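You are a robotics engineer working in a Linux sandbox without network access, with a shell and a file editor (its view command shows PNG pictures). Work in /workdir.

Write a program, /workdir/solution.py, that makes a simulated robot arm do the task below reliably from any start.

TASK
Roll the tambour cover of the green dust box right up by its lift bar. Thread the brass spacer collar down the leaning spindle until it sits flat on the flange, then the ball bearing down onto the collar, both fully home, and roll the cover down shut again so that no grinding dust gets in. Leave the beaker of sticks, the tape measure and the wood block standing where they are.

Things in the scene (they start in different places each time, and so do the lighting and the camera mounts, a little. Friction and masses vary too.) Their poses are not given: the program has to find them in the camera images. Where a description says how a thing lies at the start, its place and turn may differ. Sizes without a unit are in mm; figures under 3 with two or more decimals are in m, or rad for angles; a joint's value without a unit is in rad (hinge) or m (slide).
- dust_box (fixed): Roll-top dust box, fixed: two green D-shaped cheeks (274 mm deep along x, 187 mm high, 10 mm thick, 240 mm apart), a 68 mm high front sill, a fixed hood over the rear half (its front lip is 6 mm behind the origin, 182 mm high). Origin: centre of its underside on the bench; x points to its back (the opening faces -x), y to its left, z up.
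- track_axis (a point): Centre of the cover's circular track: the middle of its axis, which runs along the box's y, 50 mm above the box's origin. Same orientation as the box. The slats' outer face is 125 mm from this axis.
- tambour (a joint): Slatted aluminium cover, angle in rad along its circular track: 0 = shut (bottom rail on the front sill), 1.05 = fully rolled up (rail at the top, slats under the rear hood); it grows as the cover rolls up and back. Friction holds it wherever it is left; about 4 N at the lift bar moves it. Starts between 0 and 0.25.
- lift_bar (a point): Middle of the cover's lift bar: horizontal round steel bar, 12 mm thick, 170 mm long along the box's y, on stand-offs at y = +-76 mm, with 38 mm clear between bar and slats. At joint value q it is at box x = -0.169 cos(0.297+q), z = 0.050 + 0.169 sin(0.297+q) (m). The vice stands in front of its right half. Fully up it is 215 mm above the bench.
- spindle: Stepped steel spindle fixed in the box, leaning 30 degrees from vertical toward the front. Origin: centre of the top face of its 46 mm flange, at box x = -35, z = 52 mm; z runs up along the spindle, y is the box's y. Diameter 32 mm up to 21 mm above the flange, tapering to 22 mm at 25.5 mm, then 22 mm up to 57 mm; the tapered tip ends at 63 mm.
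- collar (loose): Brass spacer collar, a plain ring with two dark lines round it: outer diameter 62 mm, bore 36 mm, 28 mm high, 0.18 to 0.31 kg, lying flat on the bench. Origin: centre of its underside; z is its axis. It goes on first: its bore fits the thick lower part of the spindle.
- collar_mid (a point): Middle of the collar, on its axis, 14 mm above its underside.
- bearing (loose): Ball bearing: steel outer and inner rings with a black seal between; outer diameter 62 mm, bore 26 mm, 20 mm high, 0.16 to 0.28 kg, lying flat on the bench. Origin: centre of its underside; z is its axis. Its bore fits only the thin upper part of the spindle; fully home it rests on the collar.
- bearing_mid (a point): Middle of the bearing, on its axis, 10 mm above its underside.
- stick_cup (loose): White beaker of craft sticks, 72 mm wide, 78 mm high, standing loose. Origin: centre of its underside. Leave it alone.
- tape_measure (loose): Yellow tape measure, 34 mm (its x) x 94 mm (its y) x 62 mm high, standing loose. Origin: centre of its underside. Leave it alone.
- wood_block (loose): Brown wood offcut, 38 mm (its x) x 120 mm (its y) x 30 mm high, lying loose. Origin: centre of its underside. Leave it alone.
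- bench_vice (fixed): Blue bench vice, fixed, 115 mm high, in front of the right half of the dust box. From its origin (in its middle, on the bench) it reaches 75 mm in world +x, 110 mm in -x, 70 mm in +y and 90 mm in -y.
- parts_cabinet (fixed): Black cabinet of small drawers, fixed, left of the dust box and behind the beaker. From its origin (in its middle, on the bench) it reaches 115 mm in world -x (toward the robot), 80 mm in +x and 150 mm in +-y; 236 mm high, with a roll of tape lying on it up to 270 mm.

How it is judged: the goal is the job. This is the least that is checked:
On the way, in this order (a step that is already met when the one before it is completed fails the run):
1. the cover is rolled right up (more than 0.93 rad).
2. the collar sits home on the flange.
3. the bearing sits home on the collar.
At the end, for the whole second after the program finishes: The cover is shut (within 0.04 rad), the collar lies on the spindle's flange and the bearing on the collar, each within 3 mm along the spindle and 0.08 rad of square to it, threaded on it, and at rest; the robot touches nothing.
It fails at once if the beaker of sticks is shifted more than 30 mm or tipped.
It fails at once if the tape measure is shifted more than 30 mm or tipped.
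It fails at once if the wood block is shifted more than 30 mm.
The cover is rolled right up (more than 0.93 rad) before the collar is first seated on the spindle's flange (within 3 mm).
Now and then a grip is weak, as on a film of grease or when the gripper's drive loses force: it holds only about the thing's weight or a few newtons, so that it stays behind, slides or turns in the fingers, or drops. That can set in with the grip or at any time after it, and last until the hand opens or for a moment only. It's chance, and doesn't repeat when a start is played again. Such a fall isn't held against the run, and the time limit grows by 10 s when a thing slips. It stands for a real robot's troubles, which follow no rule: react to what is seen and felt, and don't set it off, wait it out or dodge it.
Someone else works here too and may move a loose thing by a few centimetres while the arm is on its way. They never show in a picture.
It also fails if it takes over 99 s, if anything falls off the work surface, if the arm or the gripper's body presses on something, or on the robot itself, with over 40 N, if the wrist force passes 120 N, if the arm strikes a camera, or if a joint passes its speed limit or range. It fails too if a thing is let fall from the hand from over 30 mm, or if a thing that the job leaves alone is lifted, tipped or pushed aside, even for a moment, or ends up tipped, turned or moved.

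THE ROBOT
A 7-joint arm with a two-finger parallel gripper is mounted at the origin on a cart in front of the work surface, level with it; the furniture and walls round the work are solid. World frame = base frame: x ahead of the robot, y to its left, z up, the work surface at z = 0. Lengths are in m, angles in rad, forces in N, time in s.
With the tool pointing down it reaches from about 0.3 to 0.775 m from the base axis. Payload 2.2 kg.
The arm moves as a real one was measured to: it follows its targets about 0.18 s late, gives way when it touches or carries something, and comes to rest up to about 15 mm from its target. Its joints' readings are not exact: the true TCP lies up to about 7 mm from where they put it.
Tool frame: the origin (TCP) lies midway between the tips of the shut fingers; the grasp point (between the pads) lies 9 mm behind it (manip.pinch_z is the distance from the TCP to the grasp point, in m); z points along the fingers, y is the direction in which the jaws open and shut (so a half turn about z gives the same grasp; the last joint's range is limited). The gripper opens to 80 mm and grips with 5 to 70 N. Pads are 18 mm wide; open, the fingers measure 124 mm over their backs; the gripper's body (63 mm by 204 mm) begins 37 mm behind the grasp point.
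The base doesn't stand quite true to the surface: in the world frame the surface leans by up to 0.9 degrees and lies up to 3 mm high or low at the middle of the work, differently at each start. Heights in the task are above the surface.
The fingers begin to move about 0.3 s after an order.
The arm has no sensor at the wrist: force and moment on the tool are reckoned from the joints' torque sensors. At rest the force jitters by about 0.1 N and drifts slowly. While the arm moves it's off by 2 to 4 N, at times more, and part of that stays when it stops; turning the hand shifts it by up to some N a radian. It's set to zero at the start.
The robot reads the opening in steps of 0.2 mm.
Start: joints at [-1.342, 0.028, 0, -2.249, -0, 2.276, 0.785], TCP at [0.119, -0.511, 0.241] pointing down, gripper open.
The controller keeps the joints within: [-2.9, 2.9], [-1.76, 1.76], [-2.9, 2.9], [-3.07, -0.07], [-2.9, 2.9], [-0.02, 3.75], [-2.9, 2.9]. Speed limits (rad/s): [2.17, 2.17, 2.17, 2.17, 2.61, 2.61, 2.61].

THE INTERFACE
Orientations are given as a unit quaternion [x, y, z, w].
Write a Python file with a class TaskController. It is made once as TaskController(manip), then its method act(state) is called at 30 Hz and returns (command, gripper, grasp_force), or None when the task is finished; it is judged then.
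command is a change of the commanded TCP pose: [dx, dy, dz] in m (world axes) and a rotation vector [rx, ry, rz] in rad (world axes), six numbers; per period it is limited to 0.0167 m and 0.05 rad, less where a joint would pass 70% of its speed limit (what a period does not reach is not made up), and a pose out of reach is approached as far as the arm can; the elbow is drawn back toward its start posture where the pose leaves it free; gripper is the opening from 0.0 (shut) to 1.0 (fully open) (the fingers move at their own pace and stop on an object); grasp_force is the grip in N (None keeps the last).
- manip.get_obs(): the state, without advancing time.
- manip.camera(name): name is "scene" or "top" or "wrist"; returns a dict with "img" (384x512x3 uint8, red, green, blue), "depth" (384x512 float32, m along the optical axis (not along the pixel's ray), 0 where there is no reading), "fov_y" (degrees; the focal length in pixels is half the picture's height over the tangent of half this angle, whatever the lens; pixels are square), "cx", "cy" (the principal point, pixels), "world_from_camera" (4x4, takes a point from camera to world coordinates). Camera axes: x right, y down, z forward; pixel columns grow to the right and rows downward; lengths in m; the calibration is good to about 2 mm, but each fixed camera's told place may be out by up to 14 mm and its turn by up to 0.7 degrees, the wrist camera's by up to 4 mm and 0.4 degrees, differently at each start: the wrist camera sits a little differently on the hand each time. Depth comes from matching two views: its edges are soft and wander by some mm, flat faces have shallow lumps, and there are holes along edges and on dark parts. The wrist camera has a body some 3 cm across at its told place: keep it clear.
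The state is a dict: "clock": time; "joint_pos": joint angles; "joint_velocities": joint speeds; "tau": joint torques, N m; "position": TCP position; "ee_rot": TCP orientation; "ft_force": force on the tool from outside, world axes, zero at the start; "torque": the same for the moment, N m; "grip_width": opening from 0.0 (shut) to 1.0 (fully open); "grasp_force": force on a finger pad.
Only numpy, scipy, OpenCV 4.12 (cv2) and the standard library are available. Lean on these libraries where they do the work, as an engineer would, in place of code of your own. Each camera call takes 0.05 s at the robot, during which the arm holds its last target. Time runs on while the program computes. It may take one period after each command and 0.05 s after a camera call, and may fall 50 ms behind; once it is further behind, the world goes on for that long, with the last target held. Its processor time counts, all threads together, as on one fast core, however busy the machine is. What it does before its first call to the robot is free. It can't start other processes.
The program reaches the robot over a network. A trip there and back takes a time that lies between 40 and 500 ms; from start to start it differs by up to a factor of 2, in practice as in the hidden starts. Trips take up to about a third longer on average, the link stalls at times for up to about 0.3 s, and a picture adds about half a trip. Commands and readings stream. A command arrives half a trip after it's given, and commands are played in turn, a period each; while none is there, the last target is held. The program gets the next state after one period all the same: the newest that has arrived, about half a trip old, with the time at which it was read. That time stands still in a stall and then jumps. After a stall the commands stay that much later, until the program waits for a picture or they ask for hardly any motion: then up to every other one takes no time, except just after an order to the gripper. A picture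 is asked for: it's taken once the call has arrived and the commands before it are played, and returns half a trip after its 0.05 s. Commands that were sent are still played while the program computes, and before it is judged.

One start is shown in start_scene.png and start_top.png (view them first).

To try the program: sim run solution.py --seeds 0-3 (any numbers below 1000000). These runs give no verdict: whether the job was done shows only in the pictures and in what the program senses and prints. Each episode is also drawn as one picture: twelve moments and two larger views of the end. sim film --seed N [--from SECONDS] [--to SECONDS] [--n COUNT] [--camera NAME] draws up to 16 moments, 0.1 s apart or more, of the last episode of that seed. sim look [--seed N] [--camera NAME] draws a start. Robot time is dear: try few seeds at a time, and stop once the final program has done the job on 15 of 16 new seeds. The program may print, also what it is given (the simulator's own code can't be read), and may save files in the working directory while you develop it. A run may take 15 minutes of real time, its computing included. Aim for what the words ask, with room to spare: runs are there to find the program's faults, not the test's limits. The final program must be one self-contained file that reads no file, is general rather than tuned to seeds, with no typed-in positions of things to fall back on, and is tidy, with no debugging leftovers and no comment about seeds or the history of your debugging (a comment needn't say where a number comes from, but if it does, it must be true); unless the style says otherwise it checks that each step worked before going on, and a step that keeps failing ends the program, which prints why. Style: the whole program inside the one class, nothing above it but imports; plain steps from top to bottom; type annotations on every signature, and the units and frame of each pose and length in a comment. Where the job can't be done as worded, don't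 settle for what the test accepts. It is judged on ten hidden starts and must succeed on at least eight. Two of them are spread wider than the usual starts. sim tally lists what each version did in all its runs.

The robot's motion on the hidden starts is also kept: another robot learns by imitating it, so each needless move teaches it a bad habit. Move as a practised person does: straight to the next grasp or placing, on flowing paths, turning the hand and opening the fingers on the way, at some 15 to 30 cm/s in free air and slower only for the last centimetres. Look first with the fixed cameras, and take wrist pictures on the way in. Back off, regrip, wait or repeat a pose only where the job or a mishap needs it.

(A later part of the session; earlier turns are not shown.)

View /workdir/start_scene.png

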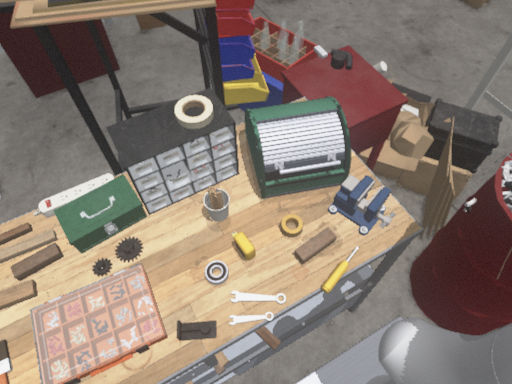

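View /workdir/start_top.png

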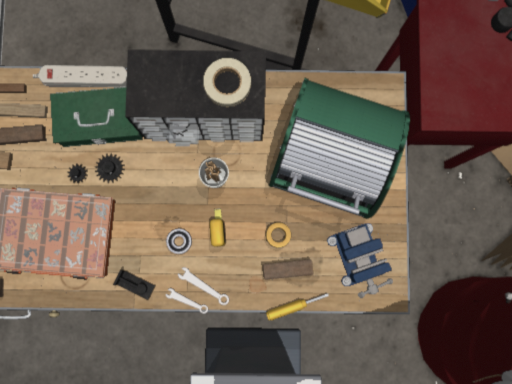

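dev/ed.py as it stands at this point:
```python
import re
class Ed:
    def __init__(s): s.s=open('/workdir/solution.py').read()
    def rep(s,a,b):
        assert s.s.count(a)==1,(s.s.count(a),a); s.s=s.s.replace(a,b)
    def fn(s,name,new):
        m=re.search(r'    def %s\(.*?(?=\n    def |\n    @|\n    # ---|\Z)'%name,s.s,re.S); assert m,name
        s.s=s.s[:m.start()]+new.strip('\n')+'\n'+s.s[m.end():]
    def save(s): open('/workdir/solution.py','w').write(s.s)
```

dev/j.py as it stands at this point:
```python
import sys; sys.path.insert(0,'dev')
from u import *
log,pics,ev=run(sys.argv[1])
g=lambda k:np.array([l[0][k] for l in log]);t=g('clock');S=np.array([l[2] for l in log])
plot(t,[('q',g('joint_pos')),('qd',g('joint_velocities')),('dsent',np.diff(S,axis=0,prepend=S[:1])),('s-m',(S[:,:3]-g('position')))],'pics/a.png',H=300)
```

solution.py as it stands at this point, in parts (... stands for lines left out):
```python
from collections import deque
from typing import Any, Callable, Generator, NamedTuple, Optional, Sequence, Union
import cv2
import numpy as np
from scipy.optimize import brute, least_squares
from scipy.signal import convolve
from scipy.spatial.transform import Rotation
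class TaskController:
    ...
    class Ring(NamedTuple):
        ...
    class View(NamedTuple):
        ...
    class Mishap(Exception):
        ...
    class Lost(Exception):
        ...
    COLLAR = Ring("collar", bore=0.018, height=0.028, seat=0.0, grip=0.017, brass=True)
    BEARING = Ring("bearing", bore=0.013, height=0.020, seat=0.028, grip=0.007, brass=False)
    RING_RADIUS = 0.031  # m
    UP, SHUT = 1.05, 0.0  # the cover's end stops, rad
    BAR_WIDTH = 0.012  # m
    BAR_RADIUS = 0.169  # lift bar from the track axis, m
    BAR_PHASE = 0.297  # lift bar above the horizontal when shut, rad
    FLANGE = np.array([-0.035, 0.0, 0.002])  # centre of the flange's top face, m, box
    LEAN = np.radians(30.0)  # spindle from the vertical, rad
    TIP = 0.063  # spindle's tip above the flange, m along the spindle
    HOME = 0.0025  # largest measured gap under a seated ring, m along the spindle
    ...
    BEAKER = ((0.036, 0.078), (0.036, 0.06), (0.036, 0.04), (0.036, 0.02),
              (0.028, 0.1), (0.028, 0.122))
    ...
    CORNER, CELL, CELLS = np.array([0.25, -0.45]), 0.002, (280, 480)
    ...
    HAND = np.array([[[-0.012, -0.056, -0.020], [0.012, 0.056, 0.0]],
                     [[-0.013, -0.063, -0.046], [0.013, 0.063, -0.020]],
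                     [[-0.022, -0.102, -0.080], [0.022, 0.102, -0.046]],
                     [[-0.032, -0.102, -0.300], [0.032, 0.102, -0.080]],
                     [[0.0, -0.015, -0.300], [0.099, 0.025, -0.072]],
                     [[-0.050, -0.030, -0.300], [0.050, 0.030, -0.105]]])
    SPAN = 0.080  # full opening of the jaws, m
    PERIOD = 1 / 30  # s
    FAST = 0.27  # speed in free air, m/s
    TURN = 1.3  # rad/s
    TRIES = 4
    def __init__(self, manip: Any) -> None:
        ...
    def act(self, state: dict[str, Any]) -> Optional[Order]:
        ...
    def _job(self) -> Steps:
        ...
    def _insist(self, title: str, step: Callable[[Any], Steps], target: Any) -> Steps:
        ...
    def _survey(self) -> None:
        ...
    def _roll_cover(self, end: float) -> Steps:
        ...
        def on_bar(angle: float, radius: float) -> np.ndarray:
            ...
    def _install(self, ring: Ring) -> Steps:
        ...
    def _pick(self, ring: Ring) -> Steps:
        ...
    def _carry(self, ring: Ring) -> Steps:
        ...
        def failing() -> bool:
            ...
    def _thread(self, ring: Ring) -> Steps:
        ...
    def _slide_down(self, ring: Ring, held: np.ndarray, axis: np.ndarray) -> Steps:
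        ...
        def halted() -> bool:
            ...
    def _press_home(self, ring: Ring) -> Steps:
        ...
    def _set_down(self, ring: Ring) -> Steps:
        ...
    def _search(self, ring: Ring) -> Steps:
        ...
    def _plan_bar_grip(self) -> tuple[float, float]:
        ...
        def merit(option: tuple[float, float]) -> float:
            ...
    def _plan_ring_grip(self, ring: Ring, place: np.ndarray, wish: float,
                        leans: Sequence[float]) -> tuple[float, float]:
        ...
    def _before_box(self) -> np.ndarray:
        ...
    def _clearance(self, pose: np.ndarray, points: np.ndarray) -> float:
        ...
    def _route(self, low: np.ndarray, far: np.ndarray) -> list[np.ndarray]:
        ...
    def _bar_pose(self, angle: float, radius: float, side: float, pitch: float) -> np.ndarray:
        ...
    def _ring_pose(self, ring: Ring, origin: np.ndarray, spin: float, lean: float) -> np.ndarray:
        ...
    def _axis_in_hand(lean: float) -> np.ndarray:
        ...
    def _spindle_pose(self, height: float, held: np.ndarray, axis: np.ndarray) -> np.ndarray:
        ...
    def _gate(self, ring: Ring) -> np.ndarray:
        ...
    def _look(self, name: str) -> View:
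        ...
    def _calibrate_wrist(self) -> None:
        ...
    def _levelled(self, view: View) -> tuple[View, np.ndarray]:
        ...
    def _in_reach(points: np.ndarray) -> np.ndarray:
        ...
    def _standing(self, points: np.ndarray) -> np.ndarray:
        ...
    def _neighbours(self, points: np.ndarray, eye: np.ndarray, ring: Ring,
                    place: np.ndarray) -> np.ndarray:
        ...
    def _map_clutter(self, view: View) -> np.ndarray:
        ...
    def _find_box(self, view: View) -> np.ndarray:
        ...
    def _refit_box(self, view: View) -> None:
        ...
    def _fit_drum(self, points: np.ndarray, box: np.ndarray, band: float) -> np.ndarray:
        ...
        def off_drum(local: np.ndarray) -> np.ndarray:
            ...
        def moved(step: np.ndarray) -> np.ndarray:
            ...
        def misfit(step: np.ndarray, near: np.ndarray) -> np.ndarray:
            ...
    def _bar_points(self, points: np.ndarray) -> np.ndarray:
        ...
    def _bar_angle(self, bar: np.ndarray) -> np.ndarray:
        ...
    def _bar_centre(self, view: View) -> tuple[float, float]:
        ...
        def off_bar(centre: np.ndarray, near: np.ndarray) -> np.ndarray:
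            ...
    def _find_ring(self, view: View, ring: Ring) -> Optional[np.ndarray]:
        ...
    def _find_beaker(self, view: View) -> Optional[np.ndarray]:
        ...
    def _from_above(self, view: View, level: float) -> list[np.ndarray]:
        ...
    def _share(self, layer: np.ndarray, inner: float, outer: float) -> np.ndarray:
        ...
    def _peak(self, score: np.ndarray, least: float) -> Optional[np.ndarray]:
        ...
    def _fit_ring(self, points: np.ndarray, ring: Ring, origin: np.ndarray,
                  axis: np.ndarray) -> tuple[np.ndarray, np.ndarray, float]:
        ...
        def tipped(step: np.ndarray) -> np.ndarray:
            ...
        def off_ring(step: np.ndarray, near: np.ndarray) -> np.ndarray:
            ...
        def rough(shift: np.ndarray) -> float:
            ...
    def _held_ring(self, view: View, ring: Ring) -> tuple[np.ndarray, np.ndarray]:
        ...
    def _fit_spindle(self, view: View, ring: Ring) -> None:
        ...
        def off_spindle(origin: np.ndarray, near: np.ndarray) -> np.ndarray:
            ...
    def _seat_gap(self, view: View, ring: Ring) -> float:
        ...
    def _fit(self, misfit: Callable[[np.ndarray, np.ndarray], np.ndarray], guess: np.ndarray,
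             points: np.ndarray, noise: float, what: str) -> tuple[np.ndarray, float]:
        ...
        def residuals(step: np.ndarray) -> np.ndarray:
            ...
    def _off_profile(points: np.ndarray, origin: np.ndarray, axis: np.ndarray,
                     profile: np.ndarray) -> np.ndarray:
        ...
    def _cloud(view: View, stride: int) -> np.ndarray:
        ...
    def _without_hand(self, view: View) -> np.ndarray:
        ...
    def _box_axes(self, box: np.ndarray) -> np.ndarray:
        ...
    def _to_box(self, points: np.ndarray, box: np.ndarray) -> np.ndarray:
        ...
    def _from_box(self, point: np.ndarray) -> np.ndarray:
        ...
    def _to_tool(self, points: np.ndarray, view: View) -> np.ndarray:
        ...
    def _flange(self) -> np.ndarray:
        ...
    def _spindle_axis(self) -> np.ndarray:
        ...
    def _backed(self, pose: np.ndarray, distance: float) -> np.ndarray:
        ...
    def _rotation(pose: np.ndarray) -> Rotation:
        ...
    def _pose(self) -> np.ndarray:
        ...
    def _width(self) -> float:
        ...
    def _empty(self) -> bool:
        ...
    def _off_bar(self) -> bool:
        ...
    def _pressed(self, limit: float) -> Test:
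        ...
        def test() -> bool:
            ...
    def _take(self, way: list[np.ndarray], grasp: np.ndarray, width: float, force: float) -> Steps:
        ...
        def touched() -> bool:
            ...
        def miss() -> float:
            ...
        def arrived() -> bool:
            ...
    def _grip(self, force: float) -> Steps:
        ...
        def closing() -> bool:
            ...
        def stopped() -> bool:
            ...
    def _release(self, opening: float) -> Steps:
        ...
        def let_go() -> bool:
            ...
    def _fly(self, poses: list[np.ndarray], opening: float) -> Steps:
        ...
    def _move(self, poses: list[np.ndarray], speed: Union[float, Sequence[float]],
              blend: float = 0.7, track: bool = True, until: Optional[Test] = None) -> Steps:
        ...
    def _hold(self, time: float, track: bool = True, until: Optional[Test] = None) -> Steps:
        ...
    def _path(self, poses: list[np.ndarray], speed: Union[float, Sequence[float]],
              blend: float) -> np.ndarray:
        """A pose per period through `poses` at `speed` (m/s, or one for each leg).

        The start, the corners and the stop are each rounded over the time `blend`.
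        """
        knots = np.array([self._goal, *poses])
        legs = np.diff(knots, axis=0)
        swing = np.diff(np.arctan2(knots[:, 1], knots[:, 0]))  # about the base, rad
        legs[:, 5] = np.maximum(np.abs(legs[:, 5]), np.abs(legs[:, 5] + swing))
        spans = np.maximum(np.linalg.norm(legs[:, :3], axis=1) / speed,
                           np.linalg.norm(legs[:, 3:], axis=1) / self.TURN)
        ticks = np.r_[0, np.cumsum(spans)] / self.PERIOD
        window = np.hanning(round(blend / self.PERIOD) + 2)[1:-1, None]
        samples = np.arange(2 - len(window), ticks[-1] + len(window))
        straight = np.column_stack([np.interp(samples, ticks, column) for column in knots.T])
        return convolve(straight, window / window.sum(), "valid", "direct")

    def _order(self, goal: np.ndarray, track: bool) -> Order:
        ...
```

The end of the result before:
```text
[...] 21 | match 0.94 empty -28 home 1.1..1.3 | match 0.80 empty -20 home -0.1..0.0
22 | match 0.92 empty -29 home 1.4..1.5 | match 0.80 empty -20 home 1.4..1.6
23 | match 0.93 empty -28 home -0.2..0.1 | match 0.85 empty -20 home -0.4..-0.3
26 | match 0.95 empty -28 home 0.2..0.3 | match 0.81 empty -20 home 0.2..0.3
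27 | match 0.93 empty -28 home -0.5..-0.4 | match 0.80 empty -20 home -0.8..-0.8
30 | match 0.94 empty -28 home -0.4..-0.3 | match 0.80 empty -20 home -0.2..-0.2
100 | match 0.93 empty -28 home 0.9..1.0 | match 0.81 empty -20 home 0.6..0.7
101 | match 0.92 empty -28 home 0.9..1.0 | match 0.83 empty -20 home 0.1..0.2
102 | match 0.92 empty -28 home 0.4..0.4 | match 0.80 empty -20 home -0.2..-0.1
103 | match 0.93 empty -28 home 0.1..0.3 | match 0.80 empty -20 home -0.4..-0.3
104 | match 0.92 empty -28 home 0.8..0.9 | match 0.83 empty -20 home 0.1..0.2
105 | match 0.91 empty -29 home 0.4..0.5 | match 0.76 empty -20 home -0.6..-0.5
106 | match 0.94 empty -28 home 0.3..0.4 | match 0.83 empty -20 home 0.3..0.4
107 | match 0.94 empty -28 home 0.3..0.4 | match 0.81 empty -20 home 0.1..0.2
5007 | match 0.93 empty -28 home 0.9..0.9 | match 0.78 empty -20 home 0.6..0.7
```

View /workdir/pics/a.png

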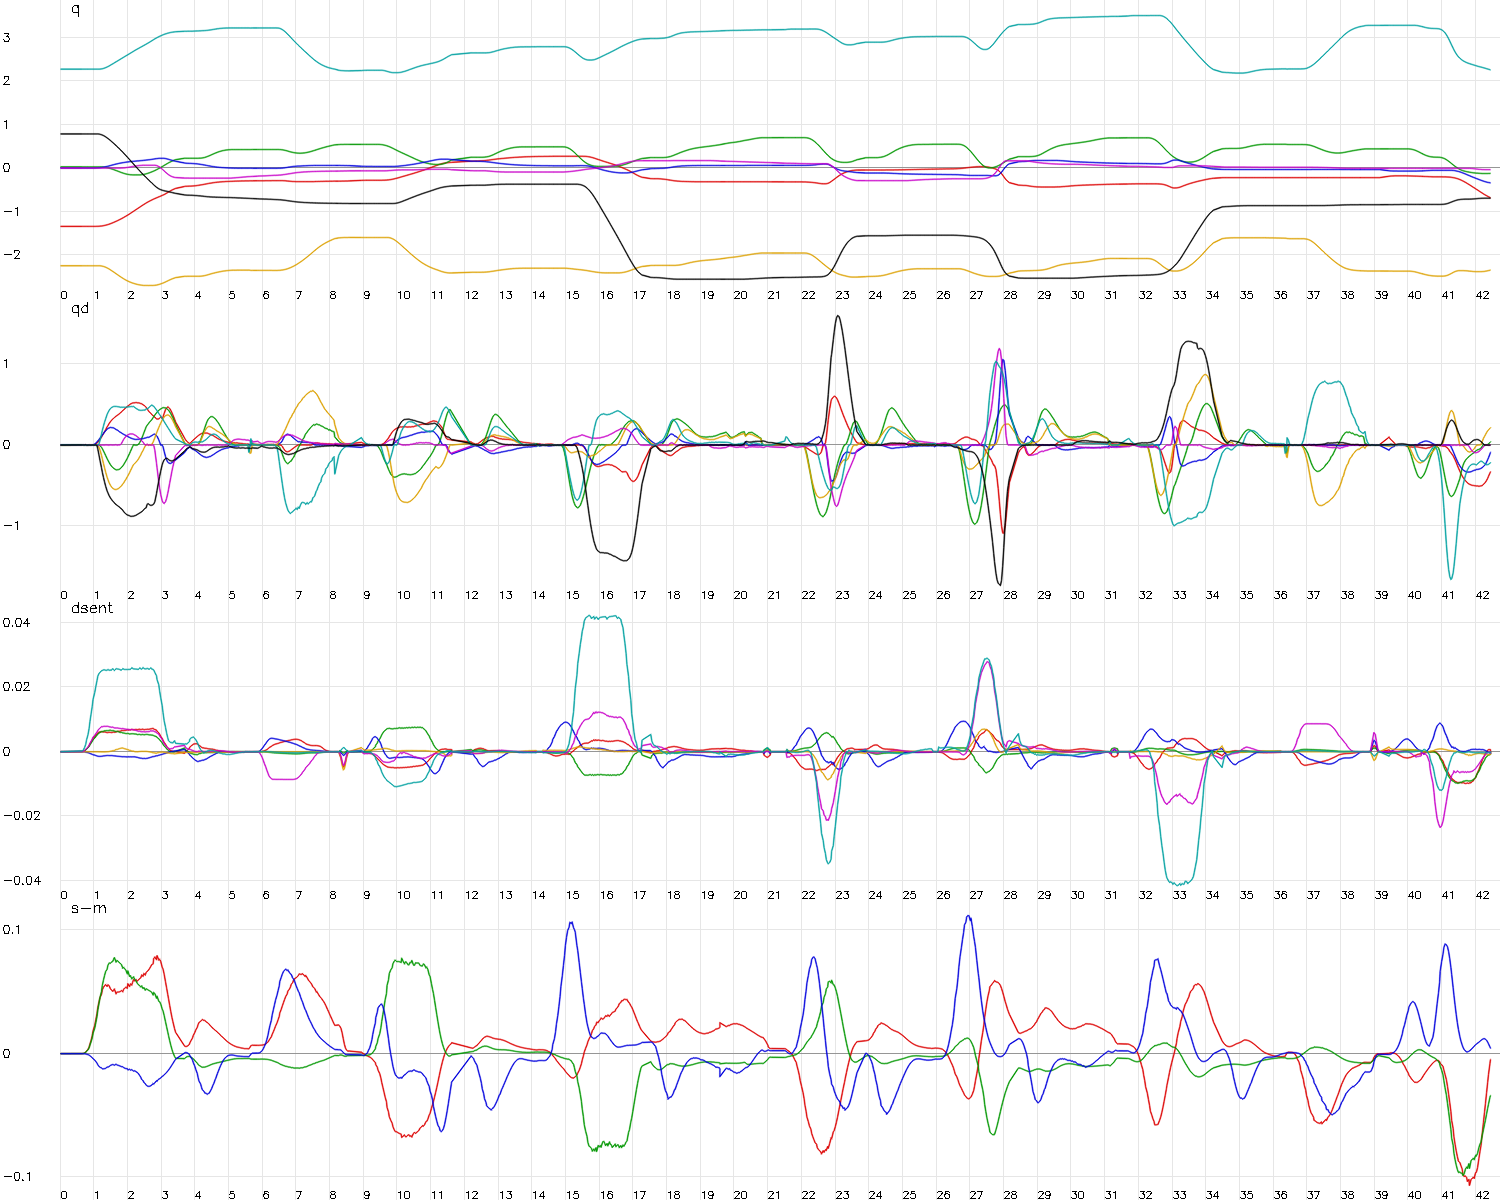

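```bash
cd /workdir; cat > dev/e11.py <<'E'
from ed import Ed
e=Ed()
e.rep("""        spans = np.maximum(np.linalg.norm(legs[:, :3]""","""        legs[:, 3:5] *= 2  # Leaning is slower, as it swings an almost straight wrist.
        spans = np.maximum(np.linalg.norm(legs[:, :3]""")
e.save()
E
cd dev; python3 e11.py; cd ..; md5sum solution.py; sim run solution.py --seeds 6000-6007 | sed 's/(forces smoothed.*limit)//' | grep -v -E "printed:|drawn" | tee final2.txt
cat > dev/ver.py <<'E'
import sys,subprocess,cv2,numpy as np
def film(*a):
    o=subprocess.run(['sim','film',*map(str,a)],capture_output=True,text=True).stdout;return cv2.imread(o.split()[-1])
T={int(l.split()[1][:-1]):float(l.split('(')[1].split()[0]) for l in open(sys.argv[1]) if l.startswith('seed')};ims=[]
for sd,t in T.items():
    a=film('--seed',sd,'--n',2,'--camera','top');s=film('--seed',sd,'--n',2,'--from',0,'--to',t-6.3,'--camera','scene');w=film('--seed',sd,'--n',2,'--from',t-10.2,'--to',t,'--camera','wrist')
    D=lambda a:np.clip(128+2*(a[:,600:].astype(int)-a[:,:600]),0,255).astype(np.uint8)
    im=np.hstack([cv2.resize(D(a)[130:370,110:460],(350,240)),cv2.resize(D(s)[170:390,150:470],(350,240)),cv2.resize(w,(640,240))]);cv2.putText(im,str(sd),(5,20),0,.7,(0,0,255),2);im[0]=0;ims.append(im)
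cv2.imwrite('pics/a.png',np.vstack(ims))
E
python3 dev/ver.py final2.txt
```

View /workdir/pics/a.png

```text
2a6bcbc280a346eb3c79de2dfc6b9e23  solution.py
seed 6000: ran (50.65 s, 0.12 s of it while the program computed)
  peaks : {'wrist_N': 16.55, 'joint_speed': 0.43}; upsets: ['collar was moved 20 mm at 10.7 s']
    At 26.9 s, threading the bearing: the grip gave way
    Done: the collar and the bearing are home and the cover is shut.
seed 6001: ran (41.91 s, 0.05 s of it while the program computed)
  peaks : {'wrist_N': 16.51, 'joint_speed': 0.43}
    Done: the collar and the bearing are home and the cover is shut.
seed 6002: ran (40.28 s)
  peaks : {'wrist_N': 15.41, 'joint_speed': 0.45}; upsets: ['collar was moved 30 mm at 9.8 s']
    Done: the collar and the bearing are home and the cover is shut.
seed 6003: ran (40.58 s, 0.06 s of it while the program computed)
  peaks : {'wrist_N': 17.36, 'joint_speed': 0.5}
    Done: the collar and the bearing are home and the cover is shut.
seed 6004: ran (42.98 s, 0.05 s of it while the program computed)
  peaks : {'wrist_N': 15.38, 'joint_speed': 0.48}
    Done: the collar and the bearing are home and the cover is shut.
seed 6005: ran (47.68 s)
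  peaks : {'wrist_N': 15.78, 'joint_speed': 0.48}; upsets: ['collar was moved 30 mm at 10.9 s']
    At 14.5 s, threading the collar: the grip gave way
    Done: the collar and the bearing are home and the cover is shut.
seed 6006: ran (41.13 s)
  peaks : {'wrist_N': 12.47, 'joint_speed': 0.49}
    Done: the collar and the bearing are home and the cover is shut.
seed 6007: ran (40.8 s, 0.05 s of it while the program computed)
  peaks : {'wrist_N': 15.5, 'joint_speed': 0.46}
    Done: the collar and the bearing are home and the cover is shut.
8 run
```

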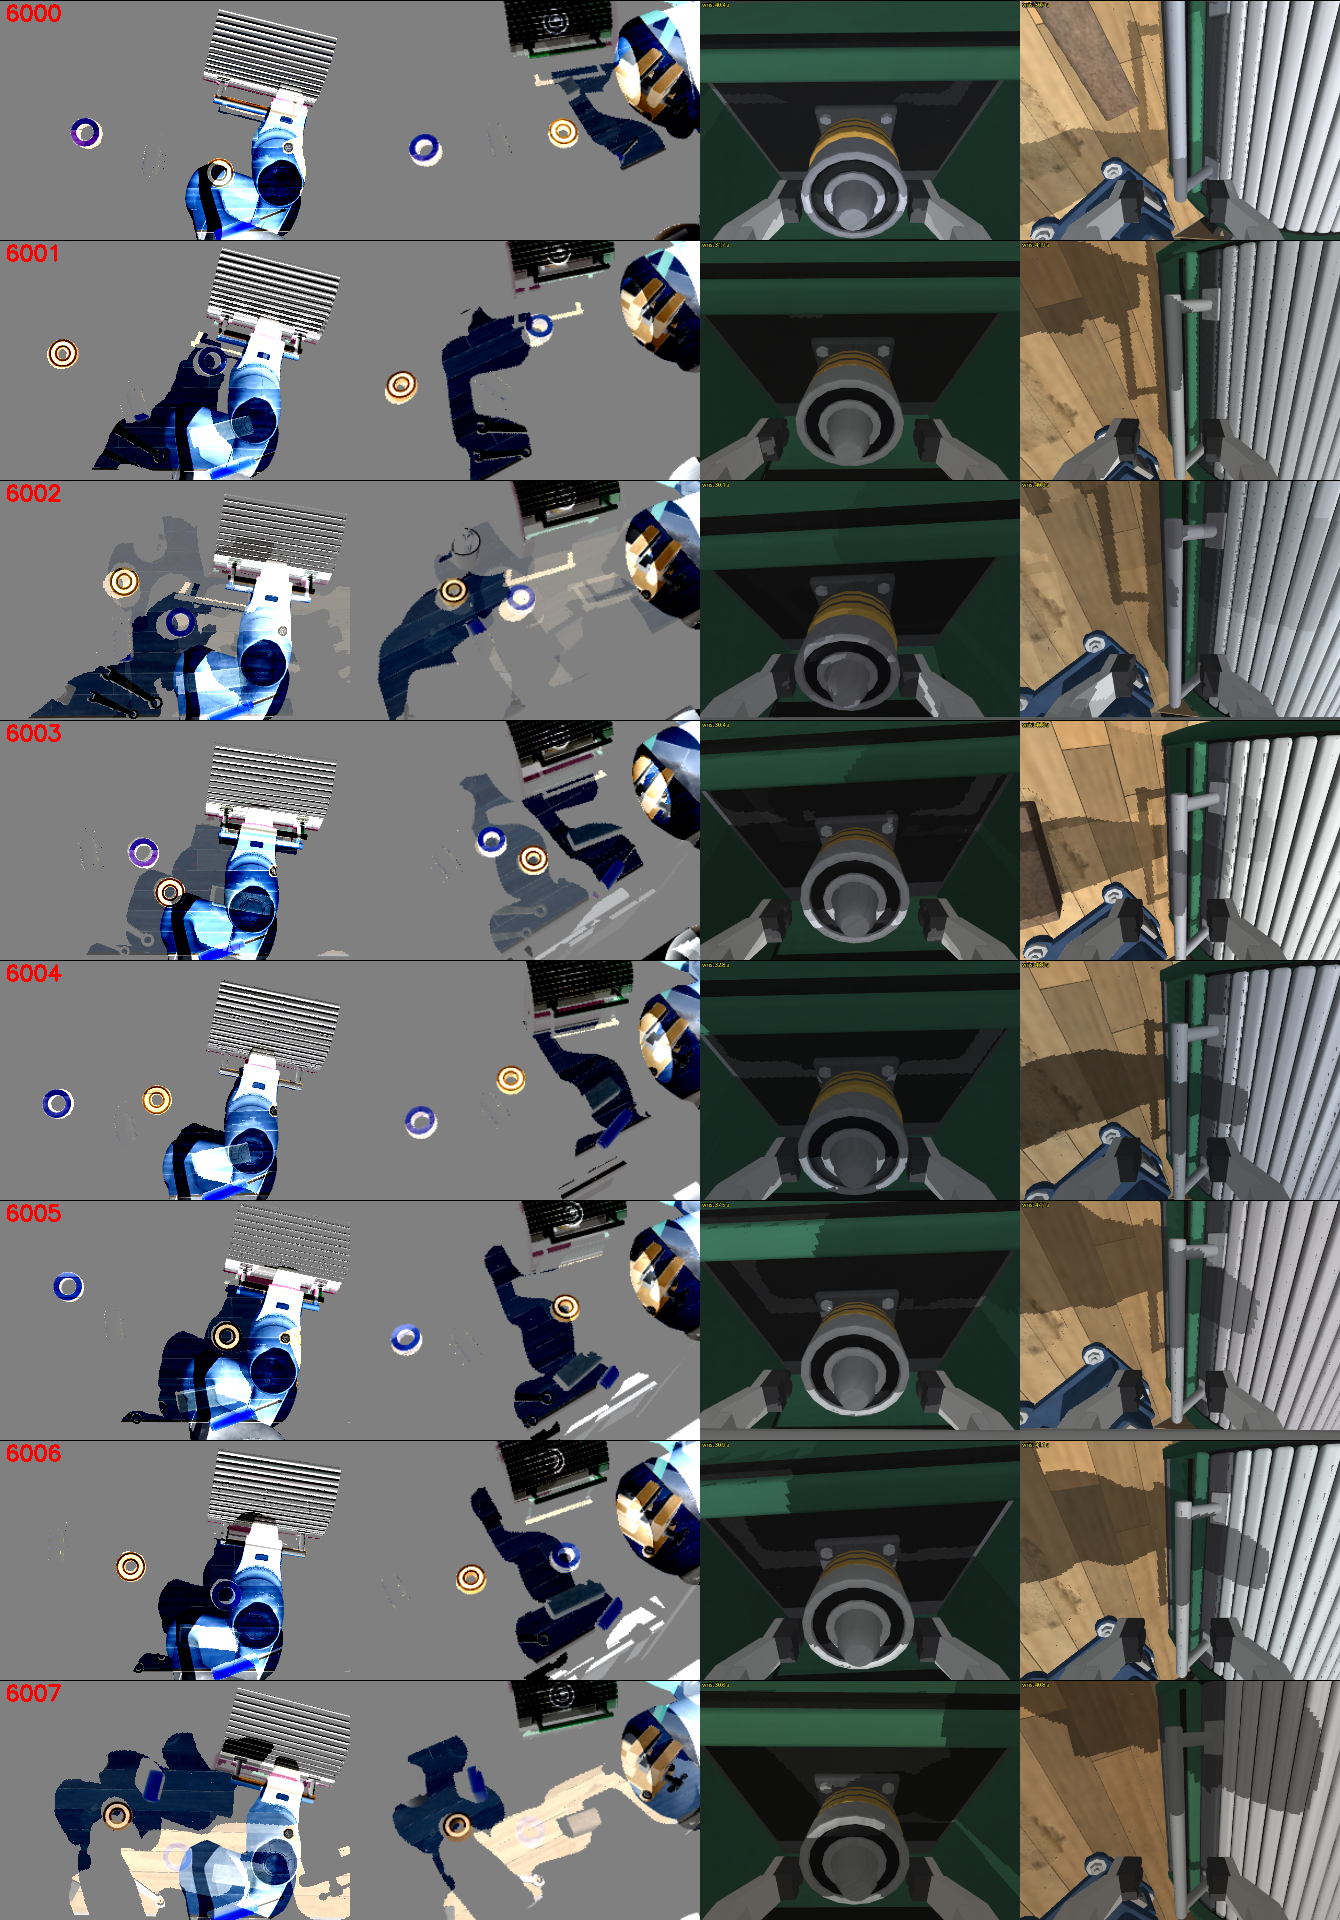

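```bash
cd /workdir; sim run solution.py --seeds 6008-6015 | sed 's/(forces smoothed.*limit)//' | grep -v -E "printed:|drawn" | tee final3.txt; python3 dev/ver.py final3.txt
```

View /workdir/pics/a.png

```text
seed 6008: ran (42.72 s, 0.05 s of it while the program computed)
  peaks : {'wrist_N': 14.49, 'joint_speed': 0.49}
    Done: the collar and the bearing are home and the cover is shut.
seed 6009: ran (41.88 s, 0.07 s of it while the program computed)
  peaks : {'wrist_N': 14.95, 'joint_speed': 0.5}
    Done: the collar and the bearing are home and the cover is shut.
seed 6010: ran (40.64 s, 0.06 s of it while the program computed)
  peaks : {'wrist_N': 13.76, 'joint_speed': 0.56}; upsets: ['collar was moved 23 mm at 2.9 s']
    Done: the collar and the bearing are home and the cover is shut.
seed 6011: ran (40.14 s, 0.05 s of it while the program computed)
  peaks : {'wrist_N': 15.51, 'joint_speed': 0.43}; upsets: ['collar was moved 17 mm at 4.4 s']
    Done: the collar and the bearing are home and the cover is shut.
seed 6012: ran (42.47 s, 0.1 s of it while the program computed)
  peaks : {'wrist_N': 11.98, 'joint_speed': 0.47}
    Done: the collar and the bearing are home and the cover is shut.
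seed 6013: ran (43.93 s, 0.1 s of it while the program computed)
  peaks : {'wrist_N': 11.45, 'joint_speed': 0.45}; upsets: ['collar was moved 26 mm at 11.1 s']
    Done: the collar and the bearing are home and the cover is shut.
seed 6014: ran (42.06 s, 0.17 s of it while the program computed)
  peaks : {'wrist_N': 16.61, 'joint_speed': 0.44}
    Done: the collar and the bearing are home and the cover is shut.
seed 6015: ran (51.7 s)
  peaks : {'wrist_N': 16.85, 'joint_speed': 0.46}
    At 13.0 s, threading the collar: the grip gave way
    At 30.1 s, threading the bearing: the grip gave way
    Done: the collar and the bearing are home and the cover is shut.
8 run
```

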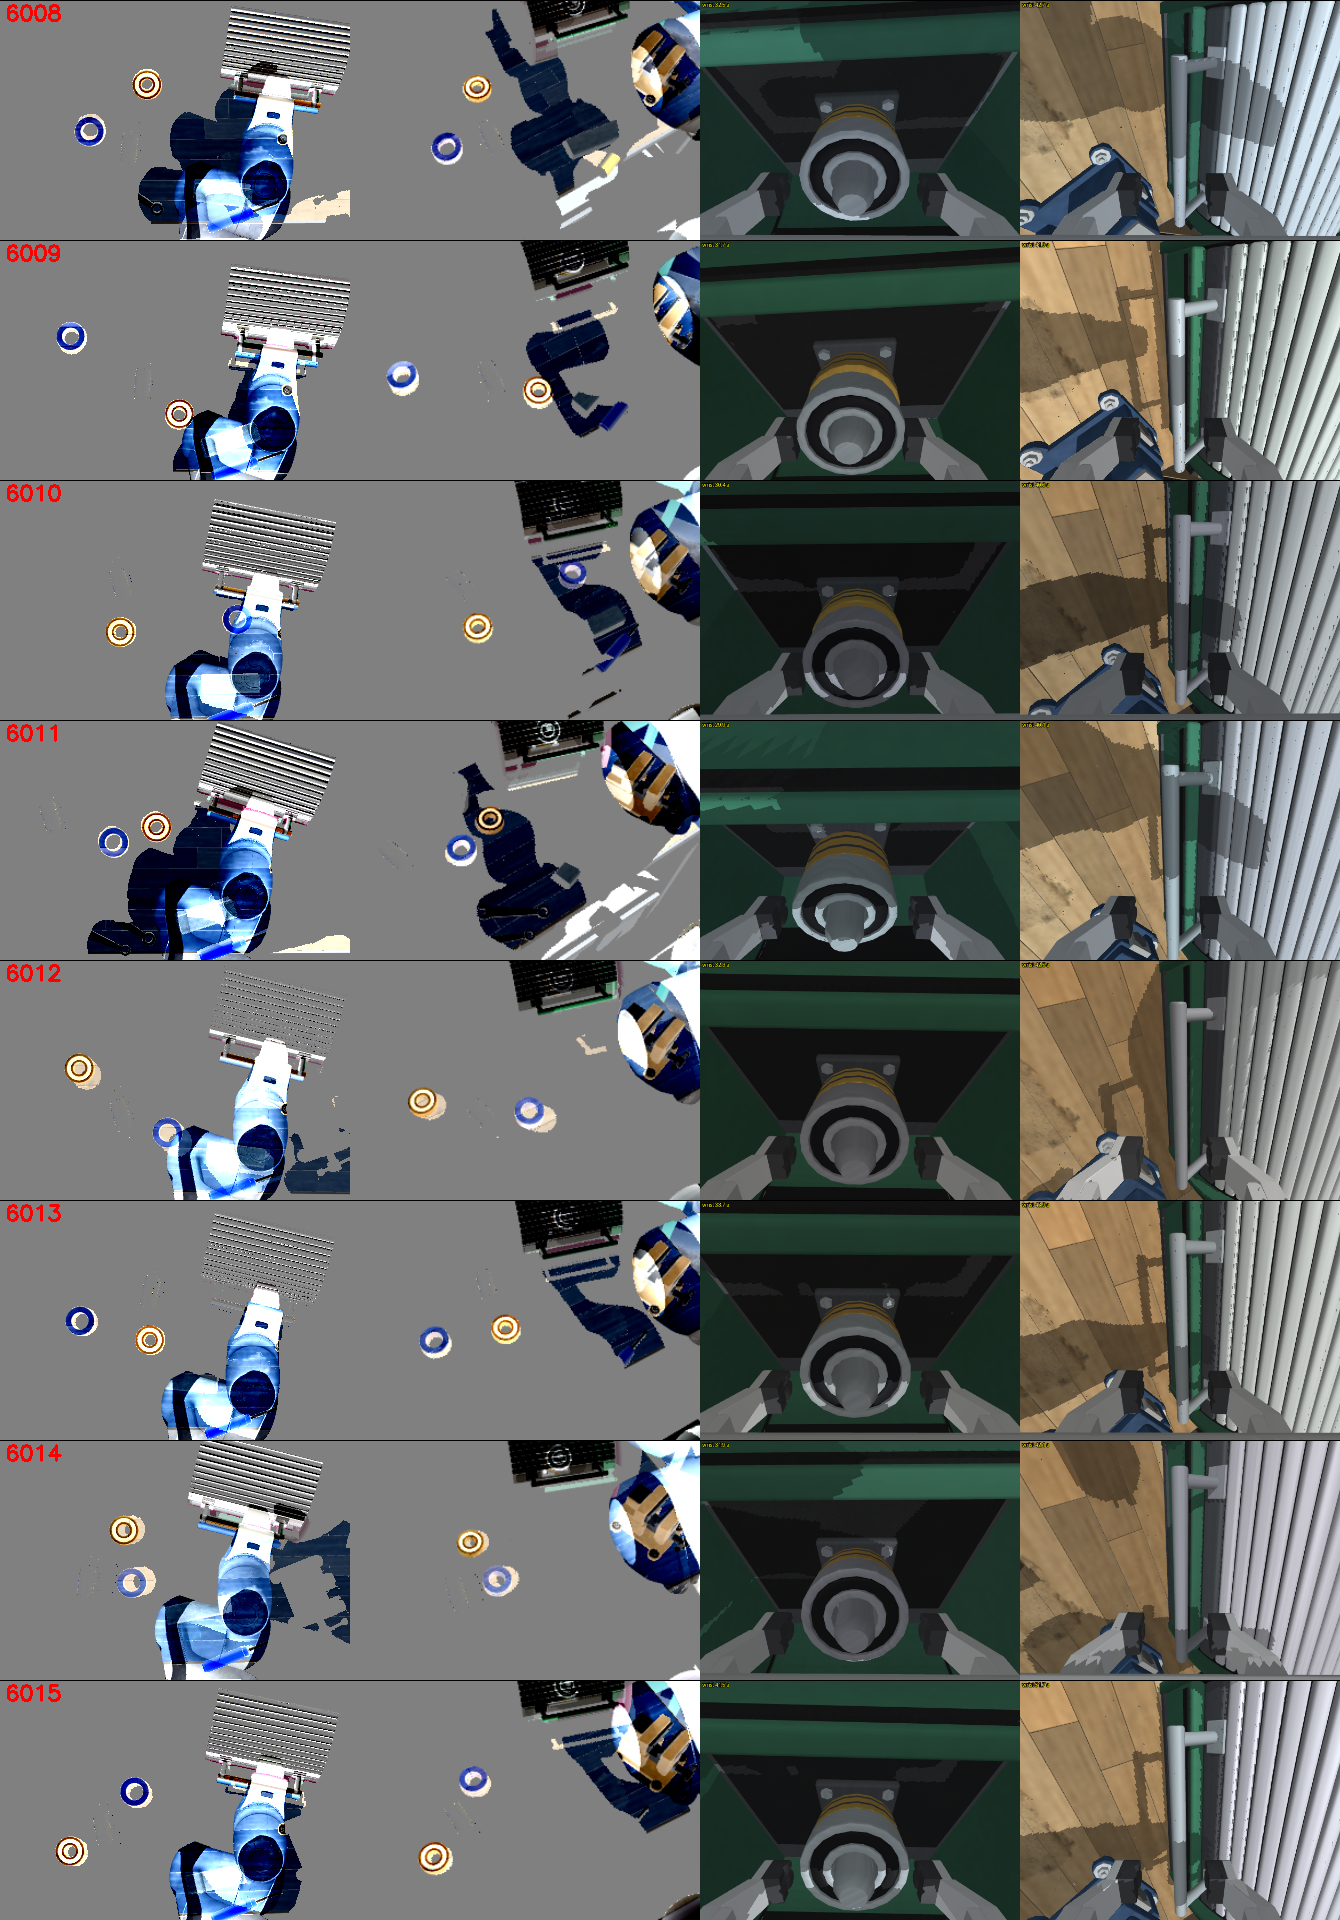

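```bash
cd /workdir; md5sum solution.py; sim tally | tail -n 8; python3 - <<'E'
import subprocess,cv2,numpy as np,ast
t=ast.parse(open('solution.py').read());print([type(n).__name__ for n in t.body],[f.name for f in ast.walk(t) if isinstance(f,ast.FunctionDef) and (f.returns is None or any(a.annotation is None and a.arg!='self' for a in f.args.args))])
ims=[]
for sd,x in((6000,26.9),(6005,14.5),(6015,13.0),(6015,30.1)):
    o=subprocess.run(f'sim film --seed {sd} --from {x-.3} --to {x+1.1} --n 8 --camera wrist'.split(),capture_output=True,text=True).stdout;ims.append(cv2.imread(o.split()[-1]))
cv2.imwrite('pics/a.png',np.vstack(ims))
E
```

View /workdir/pics/a.png

```text
2a6bcbc280a346eb3c79de2dfc6b9e23  solution.py
version 11, dev/dbg.py: 1 runs, on seeds 6; peak wrist force 17 N, highest fall 0 mm, largest shift of a thing to be left alone 0 mm
version 12, dev/dbg.py: 8 runs, on seeds 100-107; peak wrist force 18 N, highest fall 0 mm, largest shift of a thing to be left alone 0 mm
version 13, dev/dbg.py: 1 runs, on seeds 8; peak wrist force 18 N, highest fall 0 mm, largest shift of a thing to be left alone 0 mm
version 14, dev/dbg.py: 2 runs, on seeds 21,23; peak wrist force 18 N, highest fall 0 mm, largest shift of a thing to be left alone 6 mm
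version 15, dev/dbg.py: 2 runs, on seeds 5,23; peak wrist force 17 N, highest fall 0 mm, largest shift of a thing to be left alone 0 mm
version 16, solution.py: 8 runs, on seeds 5000-5007; peak wrist force 17 N, highest fall 0 mm, largest shift of a thing to be left alone 1 mm
version 17, dev/dbg.py: 1 runs, on seeds 5007; peak wrist force 12 N, highest fall 0 mm, largest shift of a thing to be left alone 0 mm
version 18, solution.py as it stands: 16 runs, on seeds 6000-6015; peak wrist force 17 N, highest fall 0 mm, largest shift of a thing to be left alone 0 mm
['ImportFrom', 'ImportFrom', 'Import', 'Import', 'ImportFrom', 'ImportFrom', 'ImportFrom', 'ClassDef'] []
```

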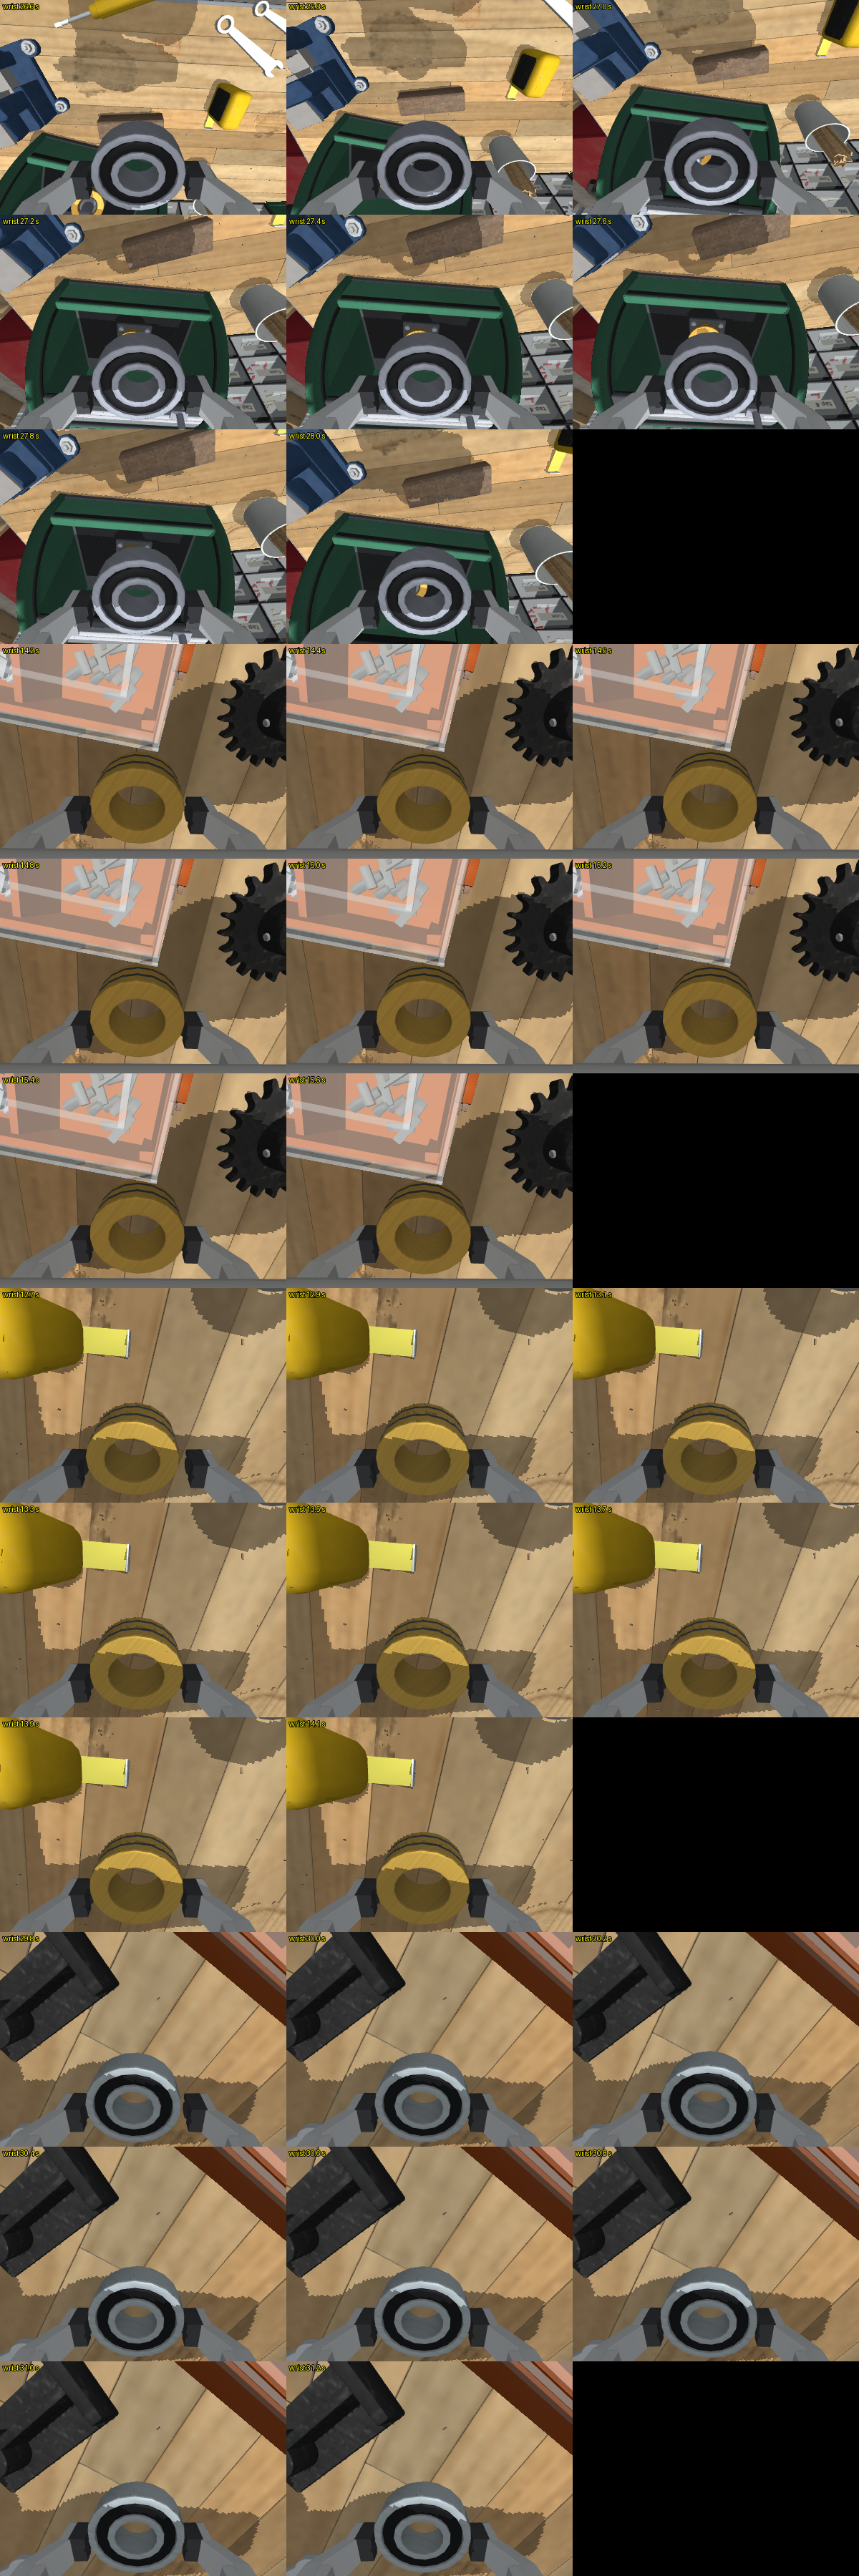

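```bash
cd /workdir; sim tally | head -n 12
```

```text
versions 1-6: 20 runs
version 7, dev/grab.py: 20 runs, on seeds 12-31; peak wrist force 0 N, highest fall 0 mm, largest shift of a thing to be left alone 0 mm
version 8, dev/dbg.py: 1 runs, on seeds 12; peak wrist force 2 N, highest fall 0 mm, largest shift of a thing to be left alone 0 mm
version 9, dev/dbg.py: 4 runs, on seeds 11,22,26,30; peak wrist force 26 N, highest fall 13 mm, largest shift of a thing to be left alone 0 mm
version 10, dev/dbg.py: 3 runs, on seeds 11,22,27; peak wrist force 18 N, highest fall 0 mm, largest shift of a thing to be left alone 0 mm
version 11, dev/dbg.py: 1 runs, on seeds 6; peak wrist force 17 N, highest fall 0 mm, largest shift of a thing to be left alone 0 mm
version 12, dev/dbg.py: 8 runs, on seeds 100-107; peak wrist force 18 N, highest fall 0 mm, largest shift of a thing to be left alone 0 mm
version 13, dev/dbg.py: 1 runs, on seeds 8; peak wrist force 18 N, highest fall 0 mm, largest shift of a thing to be left alone 0 mm
version 14, dev/dbg.py: 2 runs, on seeds 21,23; peak wrist force 18 N, highest fall 0 mm, largest shift of a thing to be left alone 6 mm
version 15, dev/dbg.py: 2 runs, on seeds 5,23; peak wrist force 17 N, highest fall 0 mm, largest shift of a thing to be left alone 0 mm
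version 16, solution.py: 8 runs, on seeds 5000-5007; peak wrist force 17 N, highest fall 0 mm, largest shift of a thing to be left alone 1 mm
version 17, dev/dbg.py: 1 runs, on seeds 5007; peak wrist force 12 N, highest fall 0 mm, largest shift of a thing to be left alone 0 mm
```

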